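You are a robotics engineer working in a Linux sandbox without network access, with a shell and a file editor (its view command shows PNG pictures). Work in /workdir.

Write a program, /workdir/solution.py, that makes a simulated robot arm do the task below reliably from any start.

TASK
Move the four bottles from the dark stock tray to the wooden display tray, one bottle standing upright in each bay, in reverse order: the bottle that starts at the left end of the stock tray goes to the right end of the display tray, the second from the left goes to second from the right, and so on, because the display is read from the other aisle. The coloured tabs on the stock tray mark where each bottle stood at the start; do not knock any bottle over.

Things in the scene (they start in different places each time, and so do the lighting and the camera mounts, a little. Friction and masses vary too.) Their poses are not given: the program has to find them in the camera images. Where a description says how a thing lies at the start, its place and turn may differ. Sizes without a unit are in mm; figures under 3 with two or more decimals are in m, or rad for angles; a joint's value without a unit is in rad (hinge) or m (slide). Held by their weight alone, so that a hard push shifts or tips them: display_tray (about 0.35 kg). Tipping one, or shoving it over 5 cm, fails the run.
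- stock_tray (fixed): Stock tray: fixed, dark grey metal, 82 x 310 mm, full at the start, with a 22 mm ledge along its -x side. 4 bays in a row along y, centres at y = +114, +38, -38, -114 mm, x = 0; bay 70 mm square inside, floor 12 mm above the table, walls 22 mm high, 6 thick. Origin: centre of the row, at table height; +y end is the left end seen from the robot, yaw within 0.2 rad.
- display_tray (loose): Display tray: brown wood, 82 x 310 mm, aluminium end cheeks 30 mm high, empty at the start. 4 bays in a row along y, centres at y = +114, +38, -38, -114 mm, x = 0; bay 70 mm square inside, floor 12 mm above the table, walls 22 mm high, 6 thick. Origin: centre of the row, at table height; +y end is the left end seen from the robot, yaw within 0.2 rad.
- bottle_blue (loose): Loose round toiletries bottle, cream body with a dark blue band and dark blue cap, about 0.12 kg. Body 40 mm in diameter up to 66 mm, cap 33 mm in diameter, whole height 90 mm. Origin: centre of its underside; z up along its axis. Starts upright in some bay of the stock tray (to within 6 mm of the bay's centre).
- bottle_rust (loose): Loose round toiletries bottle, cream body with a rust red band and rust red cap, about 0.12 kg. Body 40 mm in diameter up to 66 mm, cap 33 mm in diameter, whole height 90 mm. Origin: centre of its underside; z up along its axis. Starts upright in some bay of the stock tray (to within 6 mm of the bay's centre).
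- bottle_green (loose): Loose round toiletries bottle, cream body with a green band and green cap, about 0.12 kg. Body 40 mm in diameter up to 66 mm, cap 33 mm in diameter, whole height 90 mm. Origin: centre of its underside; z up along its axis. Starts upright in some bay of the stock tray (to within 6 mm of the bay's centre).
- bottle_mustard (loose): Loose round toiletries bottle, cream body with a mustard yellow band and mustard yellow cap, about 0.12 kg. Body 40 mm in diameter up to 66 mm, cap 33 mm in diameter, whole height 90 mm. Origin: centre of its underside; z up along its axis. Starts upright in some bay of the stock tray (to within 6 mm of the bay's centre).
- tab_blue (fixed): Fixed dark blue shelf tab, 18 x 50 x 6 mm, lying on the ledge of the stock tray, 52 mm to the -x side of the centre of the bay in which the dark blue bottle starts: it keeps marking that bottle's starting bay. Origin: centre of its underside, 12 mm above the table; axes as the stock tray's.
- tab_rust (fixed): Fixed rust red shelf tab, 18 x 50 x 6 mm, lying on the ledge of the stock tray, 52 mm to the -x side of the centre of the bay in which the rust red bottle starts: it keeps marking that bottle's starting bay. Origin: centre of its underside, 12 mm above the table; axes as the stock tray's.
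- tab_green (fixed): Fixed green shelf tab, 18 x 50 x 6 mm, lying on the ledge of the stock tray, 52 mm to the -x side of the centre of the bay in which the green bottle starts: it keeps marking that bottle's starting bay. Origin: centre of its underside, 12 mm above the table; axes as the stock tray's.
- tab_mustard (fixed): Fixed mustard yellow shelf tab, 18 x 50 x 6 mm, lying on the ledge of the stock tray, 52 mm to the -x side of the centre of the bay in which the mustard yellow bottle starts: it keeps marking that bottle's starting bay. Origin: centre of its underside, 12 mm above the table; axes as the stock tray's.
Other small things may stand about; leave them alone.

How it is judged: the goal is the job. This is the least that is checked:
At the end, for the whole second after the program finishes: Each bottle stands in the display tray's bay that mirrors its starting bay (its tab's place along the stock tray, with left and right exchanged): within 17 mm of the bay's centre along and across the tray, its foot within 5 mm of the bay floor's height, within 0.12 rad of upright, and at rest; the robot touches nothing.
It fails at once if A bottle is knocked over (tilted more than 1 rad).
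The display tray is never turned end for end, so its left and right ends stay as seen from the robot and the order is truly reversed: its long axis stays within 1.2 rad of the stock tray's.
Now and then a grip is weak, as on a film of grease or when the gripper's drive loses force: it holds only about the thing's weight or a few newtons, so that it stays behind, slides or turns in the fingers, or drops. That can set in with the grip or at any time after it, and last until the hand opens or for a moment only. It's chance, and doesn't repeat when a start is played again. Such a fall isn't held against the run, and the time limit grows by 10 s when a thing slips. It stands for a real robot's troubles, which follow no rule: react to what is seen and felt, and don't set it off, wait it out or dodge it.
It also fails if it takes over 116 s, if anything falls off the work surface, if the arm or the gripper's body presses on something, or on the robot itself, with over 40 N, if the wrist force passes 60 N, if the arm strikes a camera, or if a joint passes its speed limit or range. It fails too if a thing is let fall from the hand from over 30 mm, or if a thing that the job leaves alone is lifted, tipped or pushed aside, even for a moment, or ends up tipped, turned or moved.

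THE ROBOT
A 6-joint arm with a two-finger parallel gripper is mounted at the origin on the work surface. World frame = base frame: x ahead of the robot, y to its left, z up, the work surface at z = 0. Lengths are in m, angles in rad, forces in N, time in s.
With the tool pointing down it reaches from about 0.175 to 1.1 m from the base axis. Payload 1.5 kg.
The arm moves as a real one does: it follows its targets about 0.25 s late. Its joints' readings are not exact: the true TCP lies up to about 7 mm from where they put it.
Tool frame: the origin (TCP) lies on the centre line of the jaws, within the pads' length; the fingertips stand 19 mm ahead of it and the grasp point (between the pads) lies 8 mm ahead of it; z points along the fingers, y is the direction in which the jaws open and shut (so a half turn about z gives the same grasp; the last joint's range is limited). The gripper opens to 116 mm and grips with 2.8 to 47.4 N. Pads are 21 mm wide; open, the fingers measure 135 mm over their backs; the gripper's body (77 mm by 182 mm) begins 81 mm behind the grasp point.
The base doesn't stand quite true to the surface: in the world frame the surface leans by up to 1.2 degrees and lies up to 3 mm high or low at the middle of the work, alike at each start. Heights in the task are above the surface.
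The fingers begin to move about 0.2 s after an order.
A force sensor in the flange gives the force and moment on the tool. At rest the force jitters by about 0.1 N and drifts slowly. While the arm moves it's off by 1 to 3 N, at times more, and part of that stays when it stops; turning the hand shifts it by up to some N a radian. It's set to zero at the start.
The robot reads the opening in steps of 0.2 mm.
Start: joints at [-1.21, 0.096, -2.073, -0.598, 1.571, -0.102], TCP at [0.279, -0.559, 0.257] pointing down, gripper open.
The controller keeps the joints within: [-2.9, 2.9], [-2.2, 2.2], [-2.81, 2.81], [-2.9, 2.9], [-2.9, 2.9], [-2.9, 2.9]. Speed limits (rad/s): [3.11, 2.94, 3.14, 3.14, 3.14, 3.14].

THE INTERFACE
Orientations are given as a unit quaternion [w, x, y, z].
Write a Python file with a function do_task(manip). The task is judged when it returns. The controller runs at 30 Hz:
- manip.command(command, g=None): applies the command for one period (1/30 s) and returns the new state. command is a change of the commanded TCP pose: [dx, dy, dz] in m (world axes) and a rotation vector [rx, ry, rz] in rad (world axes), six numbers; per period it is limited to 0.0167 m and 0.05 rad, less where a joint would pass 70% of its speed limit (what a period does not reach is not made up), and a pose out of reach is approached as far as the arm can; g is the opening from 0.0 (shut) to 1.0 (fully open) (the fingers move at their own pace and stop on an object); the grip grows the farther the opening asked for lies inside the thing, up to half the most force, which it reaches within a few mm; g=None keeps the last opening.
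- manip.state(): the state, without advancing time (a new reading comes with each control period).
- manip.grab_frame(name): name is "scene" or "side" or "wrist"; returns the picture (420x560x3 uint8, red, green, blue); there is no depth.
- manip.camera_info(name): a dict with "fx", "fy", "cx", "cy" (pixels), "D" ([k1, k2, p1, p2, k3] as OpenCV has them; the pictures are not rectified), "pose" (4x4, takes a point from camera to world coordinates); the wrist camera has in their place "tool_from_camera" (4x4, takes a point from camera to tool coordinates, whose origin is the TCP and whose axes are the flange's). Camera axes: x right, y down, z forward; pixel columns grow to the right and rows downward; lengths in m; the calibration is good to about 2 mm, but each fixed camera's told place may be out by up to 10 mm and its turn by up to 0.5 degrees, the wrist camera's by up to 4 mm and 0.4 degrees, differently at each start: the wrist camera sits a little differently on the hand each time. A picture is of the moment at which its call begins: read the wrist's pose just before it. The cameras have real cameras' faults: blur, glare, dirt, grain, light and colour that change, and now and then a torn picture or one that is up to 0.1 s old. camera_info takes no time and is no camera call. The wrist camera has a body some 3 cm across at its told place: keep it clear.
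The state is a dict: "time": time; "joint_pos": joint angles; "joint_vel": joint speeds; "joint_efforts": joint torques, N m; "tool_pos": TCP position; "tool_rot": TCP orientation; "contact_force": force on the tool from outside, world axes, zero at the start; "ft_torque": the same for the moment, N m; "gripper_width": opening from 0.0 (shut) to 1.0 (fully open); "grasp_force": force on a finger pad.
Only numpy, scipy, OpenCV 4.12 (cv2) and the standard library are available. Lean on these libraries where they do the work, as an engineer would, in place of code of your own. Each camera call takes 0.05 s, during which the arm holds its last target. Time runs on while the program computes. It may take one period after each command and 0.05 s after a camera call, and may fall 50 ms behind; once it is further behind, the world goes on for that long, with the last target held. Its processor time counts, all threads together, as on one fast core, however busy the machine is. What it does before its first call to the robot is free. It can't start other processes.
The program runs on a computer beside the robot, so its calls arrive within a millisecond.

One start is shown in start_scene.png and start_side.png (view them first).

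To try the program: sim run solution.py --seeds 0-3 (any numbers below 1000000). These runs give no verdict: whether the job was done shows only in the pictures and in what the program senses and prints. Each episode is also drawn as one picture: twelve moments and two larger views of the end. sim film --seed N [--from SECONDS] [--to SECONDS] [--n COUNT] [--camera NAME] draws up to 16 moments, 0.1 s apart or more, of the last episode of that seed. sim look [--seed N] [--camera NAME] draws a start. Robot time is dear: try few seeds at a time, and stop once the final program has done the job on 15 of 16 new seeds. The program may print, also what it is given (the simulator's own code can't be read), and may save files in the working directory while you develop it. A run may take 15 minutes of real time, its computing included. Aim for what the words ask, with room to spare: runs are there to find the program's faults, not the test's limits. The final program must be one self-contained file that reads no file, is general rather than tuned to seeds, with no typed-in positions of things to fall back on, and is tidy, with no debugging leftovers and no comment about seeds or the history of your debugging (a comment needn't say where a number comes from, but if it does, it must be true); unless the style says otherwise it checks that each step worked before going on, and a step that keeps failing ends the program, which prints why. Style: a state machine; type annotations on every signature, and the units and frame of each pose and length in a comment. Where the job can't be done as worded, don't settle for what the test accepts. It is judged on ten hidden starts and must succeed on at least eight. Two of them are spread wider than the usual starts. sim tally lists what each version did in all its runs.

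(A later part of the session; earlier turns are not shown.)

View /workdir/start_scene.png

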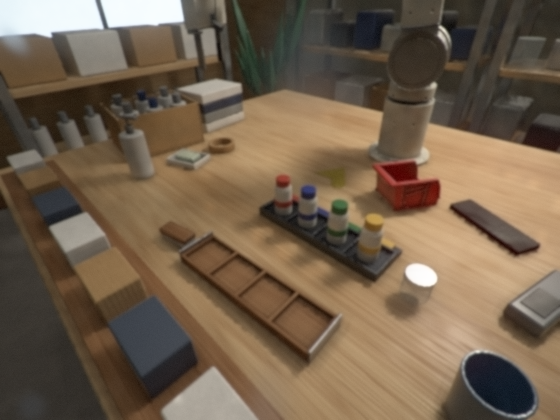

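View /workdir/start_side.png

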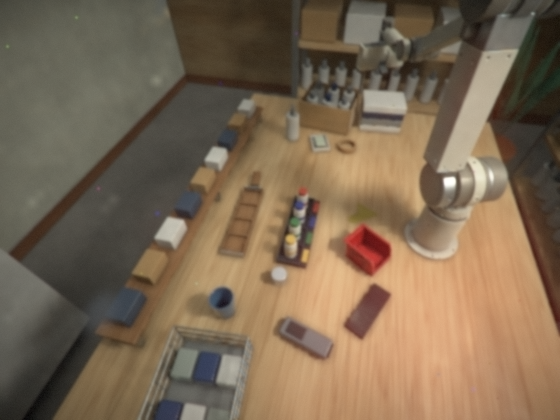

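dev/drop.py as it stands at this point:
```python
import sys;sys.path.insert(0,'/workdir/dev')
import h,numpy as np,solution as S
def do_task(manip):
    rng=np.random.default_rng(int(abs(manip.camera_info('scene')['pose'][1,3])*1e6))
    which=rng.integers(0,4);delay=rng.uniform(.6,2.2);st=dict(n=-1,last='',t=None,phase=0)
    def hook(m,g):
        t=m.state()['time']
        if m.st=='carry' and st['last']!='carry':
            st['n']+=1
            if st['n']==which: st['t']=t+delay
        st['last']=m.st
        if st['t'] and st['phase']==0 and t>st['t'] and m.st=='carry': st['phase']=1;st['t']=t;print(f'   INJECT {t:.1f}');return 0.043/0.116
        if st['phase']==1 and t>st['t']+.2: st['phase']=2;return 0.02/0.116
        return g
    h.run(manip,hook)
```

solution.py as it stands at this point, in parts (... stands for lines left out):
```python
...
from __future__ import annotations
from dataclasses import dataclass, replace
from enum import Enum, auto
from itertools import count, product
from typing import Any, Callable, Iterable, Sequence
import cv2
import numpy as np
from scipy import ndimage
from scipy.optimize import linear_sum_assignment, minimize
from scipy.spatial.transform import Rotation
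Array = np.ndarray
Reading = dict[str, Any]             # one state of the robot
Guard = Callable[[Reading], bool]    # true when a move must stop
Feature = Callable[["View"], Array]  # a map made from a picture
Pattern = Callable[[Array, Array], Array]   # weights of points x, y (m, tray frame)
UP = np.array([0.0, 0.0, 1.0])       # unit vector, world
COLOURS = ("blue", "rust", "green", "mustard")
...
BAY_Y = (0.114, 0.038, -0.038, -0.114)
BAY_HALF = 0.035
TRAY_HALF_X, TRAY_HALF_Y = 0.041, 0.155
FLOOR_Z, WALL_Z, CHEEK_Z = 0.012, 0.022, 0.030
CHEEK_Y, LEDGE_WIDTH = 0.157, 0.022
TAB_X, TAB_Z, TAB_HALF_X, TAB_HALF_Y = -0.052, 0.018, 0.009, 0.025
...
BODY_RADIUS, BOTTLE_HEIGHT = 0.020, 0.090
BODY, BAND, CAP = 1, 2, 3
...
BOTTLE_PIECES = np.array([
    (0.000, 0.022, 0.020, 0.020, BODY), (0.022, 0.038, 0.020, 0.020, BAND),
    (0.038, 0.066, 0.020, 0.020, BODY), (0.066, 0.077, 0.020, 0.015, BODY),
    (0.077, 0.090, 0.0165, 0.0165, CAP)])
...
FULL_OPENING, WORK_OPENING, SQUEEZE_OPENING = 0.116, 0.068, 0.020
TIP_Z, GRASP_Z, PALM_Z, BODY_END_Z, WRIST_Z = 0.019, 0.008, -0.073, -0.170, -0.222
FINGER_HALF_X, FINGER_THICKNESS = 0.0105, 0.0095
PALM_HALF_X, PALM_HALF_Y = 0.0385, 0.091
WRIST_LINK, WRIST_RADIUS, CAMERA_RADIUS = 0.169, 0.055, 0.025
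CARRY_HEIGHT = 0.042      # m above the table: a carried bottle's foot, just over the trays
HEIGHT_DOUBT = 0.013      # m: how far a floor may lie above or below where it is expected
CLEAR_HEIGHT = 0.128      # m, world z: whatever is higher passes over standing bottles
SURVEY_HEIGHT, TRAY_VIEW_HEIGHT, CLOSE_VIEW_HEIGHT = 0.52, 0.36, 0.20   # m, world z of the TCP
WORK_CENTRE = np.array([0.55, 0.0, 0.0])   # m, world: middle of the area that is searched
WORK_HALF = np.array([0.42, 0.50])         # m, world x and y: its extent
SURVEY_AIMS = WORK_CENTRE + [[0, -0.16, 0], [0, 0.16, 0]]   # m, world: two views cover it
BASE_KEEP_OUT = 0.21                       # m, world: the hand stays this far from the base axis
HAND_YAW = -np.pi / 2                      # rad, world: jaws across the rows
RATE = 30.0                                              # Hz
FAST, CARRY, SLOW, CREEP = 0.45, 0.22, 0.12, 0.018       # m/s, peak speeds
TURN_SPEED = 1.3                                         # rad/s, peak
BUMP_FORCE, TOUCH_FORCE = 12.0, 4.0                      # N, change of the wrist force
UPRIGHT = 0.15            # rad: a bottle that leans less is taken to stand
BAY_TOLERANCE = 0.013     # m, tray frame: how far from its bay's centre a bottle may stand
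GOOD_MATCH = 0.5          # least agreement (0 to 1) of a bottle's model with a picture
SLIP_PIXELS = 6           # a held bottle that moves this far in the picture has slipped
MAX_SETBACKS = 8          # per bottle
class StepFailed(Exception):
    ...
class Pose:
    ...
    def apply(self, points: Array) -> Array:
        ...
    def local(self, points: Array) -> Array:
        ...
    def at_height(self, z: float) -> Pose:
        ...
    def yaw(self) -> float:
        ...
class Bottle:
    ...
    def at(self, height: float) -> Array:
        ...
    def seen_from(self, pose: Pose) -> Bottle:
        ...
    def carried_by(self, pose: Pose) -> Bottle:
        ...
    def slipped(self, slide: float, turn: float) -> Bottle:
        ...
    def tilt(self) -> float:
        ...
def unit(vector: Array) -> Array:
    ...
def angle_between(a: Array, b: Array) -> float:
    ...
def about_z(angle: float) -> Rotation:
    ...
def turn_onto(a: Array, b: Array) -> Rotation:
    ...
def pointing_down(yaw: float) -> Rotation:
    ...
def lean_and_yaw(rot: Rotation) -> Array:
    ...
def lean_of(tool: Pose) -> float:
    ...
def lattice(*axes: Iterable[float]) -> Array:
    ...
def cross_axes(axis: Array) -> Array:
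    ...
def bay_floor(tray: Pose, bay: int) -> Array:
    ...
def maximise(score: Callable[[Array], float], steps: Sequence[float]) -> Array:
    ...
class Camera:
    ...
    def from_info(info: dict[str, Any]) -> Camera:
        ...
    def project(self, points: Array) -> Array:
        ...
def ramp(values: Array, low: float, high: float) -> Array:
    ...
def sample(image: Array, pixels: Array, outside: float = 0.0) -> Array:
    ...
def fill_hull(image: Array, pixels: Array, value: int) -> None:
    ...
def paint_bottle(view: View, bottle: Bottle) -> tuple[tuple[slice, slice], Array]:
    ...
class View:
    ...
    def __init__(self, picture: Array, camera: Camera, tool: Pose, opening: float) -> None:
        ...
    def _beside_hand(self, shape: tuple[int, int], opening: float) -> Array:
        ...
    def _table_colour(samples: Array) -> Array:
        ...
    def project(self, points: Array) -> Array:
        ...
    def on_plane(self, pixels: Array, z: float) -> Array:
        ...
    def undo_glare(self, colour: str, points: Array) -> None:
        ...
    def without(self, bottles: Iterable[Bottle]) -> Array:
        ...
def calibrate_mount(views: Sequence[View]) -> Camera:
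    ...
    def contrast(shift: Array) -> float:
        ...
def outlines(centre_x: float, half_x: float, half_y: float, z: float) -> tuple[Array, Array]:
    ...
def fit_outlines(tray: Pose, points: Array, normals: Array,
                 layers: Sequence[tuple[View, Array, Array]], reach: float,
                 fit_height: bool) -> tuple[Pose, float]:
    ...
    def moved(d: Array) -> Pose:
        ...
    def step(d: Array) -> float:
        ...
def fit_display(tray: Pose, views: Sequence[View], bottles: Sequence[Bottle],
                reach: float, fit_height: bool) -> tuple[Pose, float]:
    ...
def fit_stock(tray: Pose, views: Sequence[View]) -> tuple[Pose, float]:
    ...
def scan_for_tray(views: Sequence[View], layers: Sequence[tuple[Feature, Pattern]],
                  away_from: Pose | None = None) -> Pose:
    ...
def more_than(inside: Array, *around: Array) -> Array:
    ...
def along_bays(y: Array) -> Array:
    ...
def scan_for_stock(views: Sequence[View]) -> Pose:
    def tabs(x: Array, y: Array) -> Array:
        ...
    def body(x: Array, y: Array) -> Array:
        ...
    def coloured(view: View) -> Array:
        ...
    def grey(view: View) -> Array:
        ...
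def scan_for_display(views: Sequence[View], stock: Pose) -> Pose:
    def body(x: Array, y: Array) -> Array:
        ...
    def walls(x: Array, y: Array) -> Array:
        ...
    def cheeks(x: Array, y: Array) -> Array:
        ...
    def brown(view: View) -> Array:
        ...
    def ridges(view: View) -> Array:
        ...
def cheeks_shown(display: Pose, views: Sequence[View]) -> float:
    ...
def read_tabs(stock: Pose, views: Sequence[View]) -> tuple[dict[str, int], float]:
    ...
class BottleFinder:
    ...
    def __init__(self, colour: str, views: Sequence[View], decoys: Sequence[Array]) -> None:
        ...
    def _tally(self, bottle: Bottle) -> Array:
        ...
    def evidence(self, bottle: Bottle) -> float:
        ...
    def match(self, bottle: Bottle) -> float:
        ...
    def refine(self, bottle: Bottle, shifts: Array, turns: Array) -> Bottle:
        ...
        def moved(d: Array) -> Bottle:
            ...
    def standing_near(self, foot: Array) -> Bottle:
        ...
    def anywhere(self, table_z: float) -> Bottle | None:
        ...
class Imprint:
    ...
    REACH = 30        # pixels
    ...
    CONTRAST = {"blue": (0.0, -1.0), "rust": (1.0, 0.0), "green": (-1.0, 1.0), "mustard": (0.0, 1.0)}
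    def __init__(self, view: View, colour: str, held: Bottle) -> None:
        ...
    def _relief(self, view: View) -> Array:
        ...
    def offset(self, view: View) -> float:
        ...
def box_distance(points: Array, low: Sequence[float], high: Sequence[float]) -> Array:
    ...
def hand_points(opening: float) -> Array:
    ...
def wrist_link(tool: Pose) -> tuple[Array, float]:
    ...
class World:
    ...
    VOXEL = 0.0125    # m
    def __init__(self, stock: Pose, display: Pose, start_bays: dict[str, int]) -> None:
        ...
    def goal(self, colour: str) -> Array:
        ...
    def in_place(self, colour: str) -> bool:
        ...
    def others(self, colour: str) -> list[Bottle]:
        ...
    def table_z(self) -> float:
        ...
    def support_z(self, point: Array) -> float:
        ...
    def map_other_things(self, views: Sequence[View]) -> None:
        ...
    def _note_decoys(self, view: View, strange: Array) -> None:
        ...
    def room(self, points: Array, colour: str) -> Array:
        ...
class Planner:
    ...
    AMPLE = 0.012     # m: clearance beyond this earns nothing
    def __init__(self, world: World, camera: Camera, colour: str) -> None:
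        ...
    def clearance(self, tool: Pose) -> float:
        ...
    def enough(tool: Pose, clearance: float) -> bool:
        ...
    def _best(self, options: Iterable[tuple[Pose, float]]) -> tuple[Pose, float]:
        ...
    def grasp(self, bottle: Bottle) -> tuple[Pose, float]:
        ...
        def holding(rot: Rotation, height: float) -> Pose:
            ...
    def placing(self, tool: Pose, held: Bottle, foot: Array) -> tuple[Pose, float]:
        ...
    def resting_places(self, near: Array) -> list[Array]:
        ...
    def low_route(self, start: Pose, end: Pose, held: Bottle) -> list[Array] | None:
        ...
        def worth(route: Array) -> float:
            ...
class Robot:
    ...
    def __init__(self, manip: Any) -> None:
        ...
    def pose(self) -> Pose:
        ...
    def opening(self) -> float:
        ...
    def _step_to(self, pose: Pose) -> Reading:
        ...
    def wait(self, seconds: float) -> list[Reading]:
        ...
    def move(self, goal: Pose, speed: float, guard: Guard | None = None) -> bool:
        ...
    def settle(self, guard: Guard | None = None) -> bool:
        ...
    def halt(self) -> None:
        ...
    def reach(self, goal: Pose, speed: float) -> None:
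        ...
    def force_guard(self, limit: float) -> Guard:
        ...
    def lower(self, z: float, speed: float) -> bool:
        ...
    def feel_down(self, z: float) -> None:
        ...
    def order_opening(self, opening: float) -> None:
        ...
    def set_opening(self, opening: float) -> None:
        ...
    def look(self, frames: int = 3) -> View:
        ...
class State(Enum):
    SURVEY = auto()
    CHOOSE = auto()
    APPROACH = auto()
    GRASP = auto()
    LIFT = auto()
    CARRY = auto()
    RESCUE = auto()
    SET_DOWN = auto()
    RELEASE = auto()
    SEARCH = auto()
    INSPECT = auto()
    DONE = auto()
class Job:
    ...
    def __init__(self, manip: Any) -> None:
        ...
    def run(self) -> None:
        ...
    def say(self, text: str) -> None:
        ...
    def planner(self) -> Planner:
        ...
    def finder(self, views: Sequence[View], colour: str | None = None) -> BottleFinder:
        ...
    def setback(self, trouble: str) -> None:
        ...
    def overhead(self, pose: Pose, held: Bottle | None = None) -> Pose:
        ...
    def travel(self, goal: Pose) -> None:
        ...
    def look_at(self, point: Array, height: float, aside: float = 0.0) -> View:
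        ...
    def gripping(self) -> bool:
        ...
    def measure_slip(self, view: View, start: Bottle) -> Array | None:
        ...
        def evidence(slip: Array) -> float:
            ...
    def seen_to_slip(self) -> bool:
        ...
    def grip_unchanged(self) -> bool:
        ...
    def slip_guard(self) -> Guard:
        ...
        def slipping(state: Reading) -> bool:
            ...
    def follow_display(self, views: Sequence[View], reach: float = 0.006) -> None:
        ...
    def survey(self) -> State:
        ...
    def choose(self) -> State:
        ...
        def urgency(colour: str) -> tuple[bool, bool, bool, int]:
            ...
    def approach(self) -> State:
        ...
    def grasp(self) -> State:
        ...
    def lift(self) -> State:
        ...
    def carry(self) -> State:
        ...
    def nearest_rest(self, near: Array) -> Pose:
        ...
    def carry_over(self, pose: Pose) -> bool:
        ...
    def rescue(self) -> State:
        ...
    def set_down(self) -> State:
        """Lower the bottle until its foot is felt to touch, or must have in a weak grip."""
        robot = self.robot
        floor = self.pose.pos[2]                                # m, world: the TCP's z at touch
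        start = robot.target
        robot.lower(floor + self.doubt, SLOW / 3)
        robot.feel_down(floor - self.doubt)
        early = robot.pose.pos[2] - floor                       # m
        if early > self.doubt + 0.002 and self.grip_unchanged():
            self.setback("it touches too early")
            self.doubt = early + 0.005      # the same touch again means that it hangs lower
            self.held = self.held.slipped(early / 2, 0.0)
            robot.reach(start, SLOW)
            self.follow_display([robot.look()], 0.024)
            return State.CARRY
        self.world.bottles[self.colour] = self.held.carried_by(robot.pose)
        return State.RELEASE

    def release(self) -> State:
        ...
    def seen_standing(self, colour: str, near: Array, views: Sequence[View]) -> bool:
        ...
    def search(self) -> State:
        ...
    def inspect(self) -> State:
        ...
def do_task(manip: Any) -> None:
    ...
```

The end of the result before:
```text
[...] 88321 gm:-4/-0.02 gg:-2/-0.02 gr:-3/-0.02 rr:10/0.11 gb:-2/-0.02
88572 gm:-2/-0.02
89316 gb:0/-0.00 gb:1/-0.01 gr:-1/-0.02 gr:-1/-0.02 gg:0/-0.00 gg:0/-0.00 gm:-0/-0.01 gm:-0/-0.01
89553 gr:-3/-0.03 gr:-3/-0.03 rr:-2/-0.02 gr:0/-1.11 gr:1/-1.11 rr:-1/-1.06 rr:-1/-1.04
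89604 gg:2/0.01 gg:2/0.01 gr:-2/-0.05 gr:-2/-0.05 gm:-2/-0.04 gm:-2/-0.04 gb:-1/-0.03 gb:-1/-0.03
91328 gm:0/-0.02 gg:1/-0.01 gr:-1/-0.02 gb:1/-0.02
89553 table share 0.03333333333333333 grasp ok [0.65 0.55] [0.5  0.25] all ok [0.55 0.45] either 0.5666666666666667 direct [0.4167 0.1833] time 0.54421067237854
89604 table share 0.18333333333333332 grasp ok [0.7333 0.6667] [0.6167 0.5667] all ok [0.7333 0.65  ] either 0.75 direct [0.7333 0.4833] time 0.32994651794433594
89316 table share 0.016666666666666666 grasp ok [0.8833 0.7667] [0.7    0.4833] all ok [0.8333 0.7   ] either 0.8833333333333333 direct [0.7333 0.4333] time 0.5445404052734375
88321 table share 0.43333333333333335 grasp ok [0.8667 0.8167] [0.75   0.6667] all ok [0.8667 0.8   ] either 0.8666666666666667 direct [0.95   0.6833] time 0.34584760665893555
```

```bash
cd /workdir; python3 - <<'E'
exec(open('dev/ed.py').read())
rep('''            self.doubt = early + 0.005      # the same touch again means that it hangs lower
            self.held = self.held.slipped(early / 2, 0.0)
''','''            # Either the tray has moved or the bottle hangs lower than thought: allow for both.
            self.held, self.doubt = self.held.slipped(early / 2, 0.0), early / 2 + 0.008
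''')
save()
E
sed -i "s/return 0.043\/0.116/return 0.055\/0.116/; s/st\['t'\]+.2:/st['t']+.55:/; s/uniform(.6,2.2)/uniform(.6,1.8)/" dev/drop.py
cat > dev/f.sh <<'E'
grep -v "release->CHOOSE\|approach->GRASP.*lean \[-*0\.  *-*0\. \|grasp->LIFT held \[-0.00[01]\|set_down->RELEASE dz -*0.00[0-6]\|saved\|drawn"
E
sim run dev/drop.py --seeds 9,10,13,14 | sh dev/f.sh
```

```text
seed 9: ran (86.02 s, 2.4 s of it while the program computed)
  peaks (forces smoothed over 0.04 s; joint_speed as a share of its limit): {'wrist_N': 26.28, 'joint_speed': 0.37}
  printed:
      8.0 s  stock, left to right: blue, green, mustard, rust
       [0.0-8.0] survey->CHOOSE stock [ 0.6495  0.0782 -0.0039] 0.099 disp [ 0.457  -0.0448 -0.0021] 0.159 mount [ 0.0006 -0.0027  0.0022]
     20.0 s  rust: in its bay
       INJECT 25.6
     26.6 s  mustard: it has slipped in the fingers
       [26.4-27.5] rescue->RESCUE held [-0.0006  0.      0.094 ] seen [0.0267 0.     0.0969] [-0.2699  0.     -0.9629] w 0.0325 f 23.7
     27.7 s  mustard: it has slipped in the fingers
       [27.5-29.7] rescue->SET_DOWN held [-0.0222  0.      0.0843] seen [0.0017 0.     0.0937] [-0.0232  0.     -0.9997] w 0.0325 f 23.7
     35.1 s  mustard: it does not stand as it should
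       [32.6-35.1] release->SEARCH off [ 0.1083  0.0376 -0.0063] disp [ 0.4571 -0.0452 -0.0021]
     39.6 s  mustard: found at [ 0.562 -0.002 -0.003], tilt 0.00 rad
       [43.2-44.3] lift->CARRY px [inf, inf, 0, 0, 0, 0, 0, 0, 0, 0, 0, 0] f 23.7
     50.4 s  mustard: in its bay
     62.5 s  green: in its bay
     64.2 s  blue: not seen where it was expected
       [62.5-64.2] approach->SEARCH [0.6381 0.1916 0.0081] lean [-0.      0.      0.     -1.4456]
     68.7 s  blue: found at [0.639 0.193 0.008], tilt 0.00 rad
     83.0 s  blue: in its bay
     84.6 s  All four bottles stand in their bays.
    end 84.6083 tag 88268
seed 10: ran (108.97 s, 2.48 s of it while the program computed)
  peaks (forces smoothed over 0.04 s; joint_speed as a share of its limit): {'wrist_N': 11.67, 'joint_speed': 0.5}
  printed:
      8.0 s  stock, left to right: mustard, rust, blue, green
       [0.0-8.0] survey->CHOOSE stock [ 0.5039 -0.0148 -0.0029] -0.143 disp [ 0.7035 -0.0896 -0.004 ] 0.133 mount [ 0.0029  0.0016 -0.0007]
       [8.0-9.6] approach->GRASP [ 0.4834 -0.1286  0.0091] lean [ 0.      0.      0.     -1.5757]
     22.1 s  green: in its bay
       [22.1-24.0] approach->GRASP [ 0.4953 -0.051   0.0091] lean [ 0.      0.      0.     -1.5755]
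     35.6 s  blue: in its bay
       [35.6-37.7] approach->GRASP [0.5051 0.0201 0.0091] lean [ 0.      0.      0.     -1.5794]
     49.7 s  rust: in its bay
       [49.7-52.0] approach->GRASP [0.5183 0.0973 0.0091] lean [ 0.      0.      0.     -1.5799]
       [54.4-55.5] lift->RESCUE px [17, 17] f 4.2
     55.6 s  mustard: it has slipped in the fingers
       [55.5-55.7] rescue->SET_DOWN held [-0.0003  0.      0.0777] seen [-0.0026  0.      0.0795] [ 0.0316  0.     -0.9995] w 0.0395 f 4.2
       [55.7-57.0] set_down->RELEASE dz -0.0115 [ 0.      0.      0.     -1.5799]
     59.0 s  mustard: it stands, but not yet in its bay
       [59.0-59.5] approach->GRASP [0.519  0.0973 0.0091] lean [ 0.      0.      0.     -1.5746]
       INJECT 64.4
     65.4 s  mustard: it has slipped in the fingers
       [65.3-66.5] rescue->RESCUE held [-0.0006  0.      0.094 ] seen [-0.003   0.      0.0962] [ 0.0258  0.     -0.9997] w 0.0199 f 0.0
     66.7 s  mustard: it has left the fingers
       [66.5-66.7] rescue->SEARCH held [-0.0006  0.      0.094 ] seen [-0.003   0.      0.0962] [ 0.0258  0.     -0.9997] w 0.0199 f 0.0
     71.7 s  mustard: found at [ 0.542 -0.043  0.012], tilt 1.51 rad
       [71.8-73.7] approach->GRASP [ 0.5423 -0.0434  0.0125] lean [ 0.0969  0.3778  0.     -0.2511]
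       [73.7-78.0] grasp->LIFT held [-0.0327  0.      0.0247] seen [-0.0327  0.      0.0247] [ 0.9009  0.     -0.4341] w 0.0395 f 23.7
       [78.0-78.9] lift->CARRY px [3, 1, 7, 7, 0] f 23.7
     90.8 s  mustard: it stands, but not yet in its bay
       [92.8-96.9] grasp->LIFT held [-0.     -0.      0.0486] seen [-0.0028  0.      0.0481] [ 0.0589  0.     -0.9983] w 0.0395 f 23.7
    105.5 s  mustard: in its bay
    107.5 s  All four bottles stand in their bays.
    end 107.525 tag 88060
seed 13: ran (79.91 s, 2.09 s of it while the program computed)
  peaks (forces smoothed over 0.04 s; joint_speed as a share of its limit): {'wrist_N': 23.08, 'joint_speed': 0.44}
  printed:
      7.8 s  stock, left to right: blue, rust, green, mustard
       [0.0-7.8] survey->CHOOSE stock [ 0.6552  0.0957 -0.0064] -0.104 disp [ 0.4751  0.0718 -0.0035] -0.213 mount [ 0.0007 -0.0031  0.0032]
       [7.8-9.3] approach->GRASP [ 0.6429 -0.0103  0.0056] lean [ 0.      0.      0.     -1.7296]
     20.3 s  mustard: in its bay
       [20.3-21.8] approach->GRASP [0.6528 0.0573 0.0056] lean [ 0.      0.      0.     -1.7324]
     31.8 s  green: in its bay
       [31.8-33.2] approach->GRASP [0.6587 0.1355 0.0056] lean [ 0.      0.      0.     -1.7307]
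     43.7 s  rust: in its bay
       [43.7-45.3] approach->GRASP [0.6647 0.2109 0.0056] lean [ 0.      0.      0.     -1.7286]
       INJECT 51.5
     52.5 s  blue: it has slipped in the fingers
       [52.4-53.2] rescue->RESCUE held [-0.0002  0.      0.094 ] seen [-0.0019  0.      0.0951] [ 0.0194  0.     -0.9998] w 0.0199 f 0.0
     53.3 s  blue: it has left the fingers
       [53.2-53.3] rescue->SEARCH held [-0.0002  0.      0.094 ] seen [-0.0019  0.      0.0951] [ 0.0194  0.     -0.9998] w 0.0199 f 0.0
     58.9 s  blue: found at [0.581 0.029 0.012], tilt 1.30 rad
       [58.9-61.3] approach->GRASP [0.5812 0.0295 0.0119] lean [ 0.0359 -0.1249  0.      0.28  ]
       [61.3-65.5] grasp->LIFT held [0.046  0.     0.0211] seen [0.046  0.     0.0211] [-0.9644  0.     -0.2644] w 0.0395 f 23.7
       [65.5-66.3] lift->CARRY px [inf, inf, 0] f 23.7
     77.0 s  blue: in its bay
     78.5 s  All four bottles stand in their bays.
    end 78.4917 tag 89971
seed 14: ran (61.0 s, 1.6 s of it while the program computed)
  peaks (forces smoothed over 0.04 s; joint_speed as a share of its limit): {'wrist_N': 27.39, 'joint_speed': 0.37}
  printed:
      7.8 s  stock, left to right: blue, green, rust, mustard
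       [0.0-7.8] survey->CHOOSE stock [ 0.5679  0.1033 -0.0029] 0.132 disp [ 0.4232  0.073  -0.0039] 0.071 mount [ 0.0024 -0.0018  0.0019]
     20.4 s  mustard: in its bay
       INJECT 27.0
       [25.3-28.0] carry->RESCUE px [0, 0, 0, 0, 0, 0, 0, 0, 17, inf] f 46.6
     28.2 s  rust: it has slipped in the fingers
       [28.0-28.2] rescue->SET_DOWN held [-0.0013  0.      0.0821] seen [-0.0019  0.      0.0854] [ 0.0173  0.     -0.9999] w 0.0325 f 61.0
     30.9 s  rust: in its bay
     43.0 s  green: in its bay
     57.8 s  blue: in its bay
     59.5 s  All four bottles stand in their bays.
    end 59.4833 tag 89516
4 run
```

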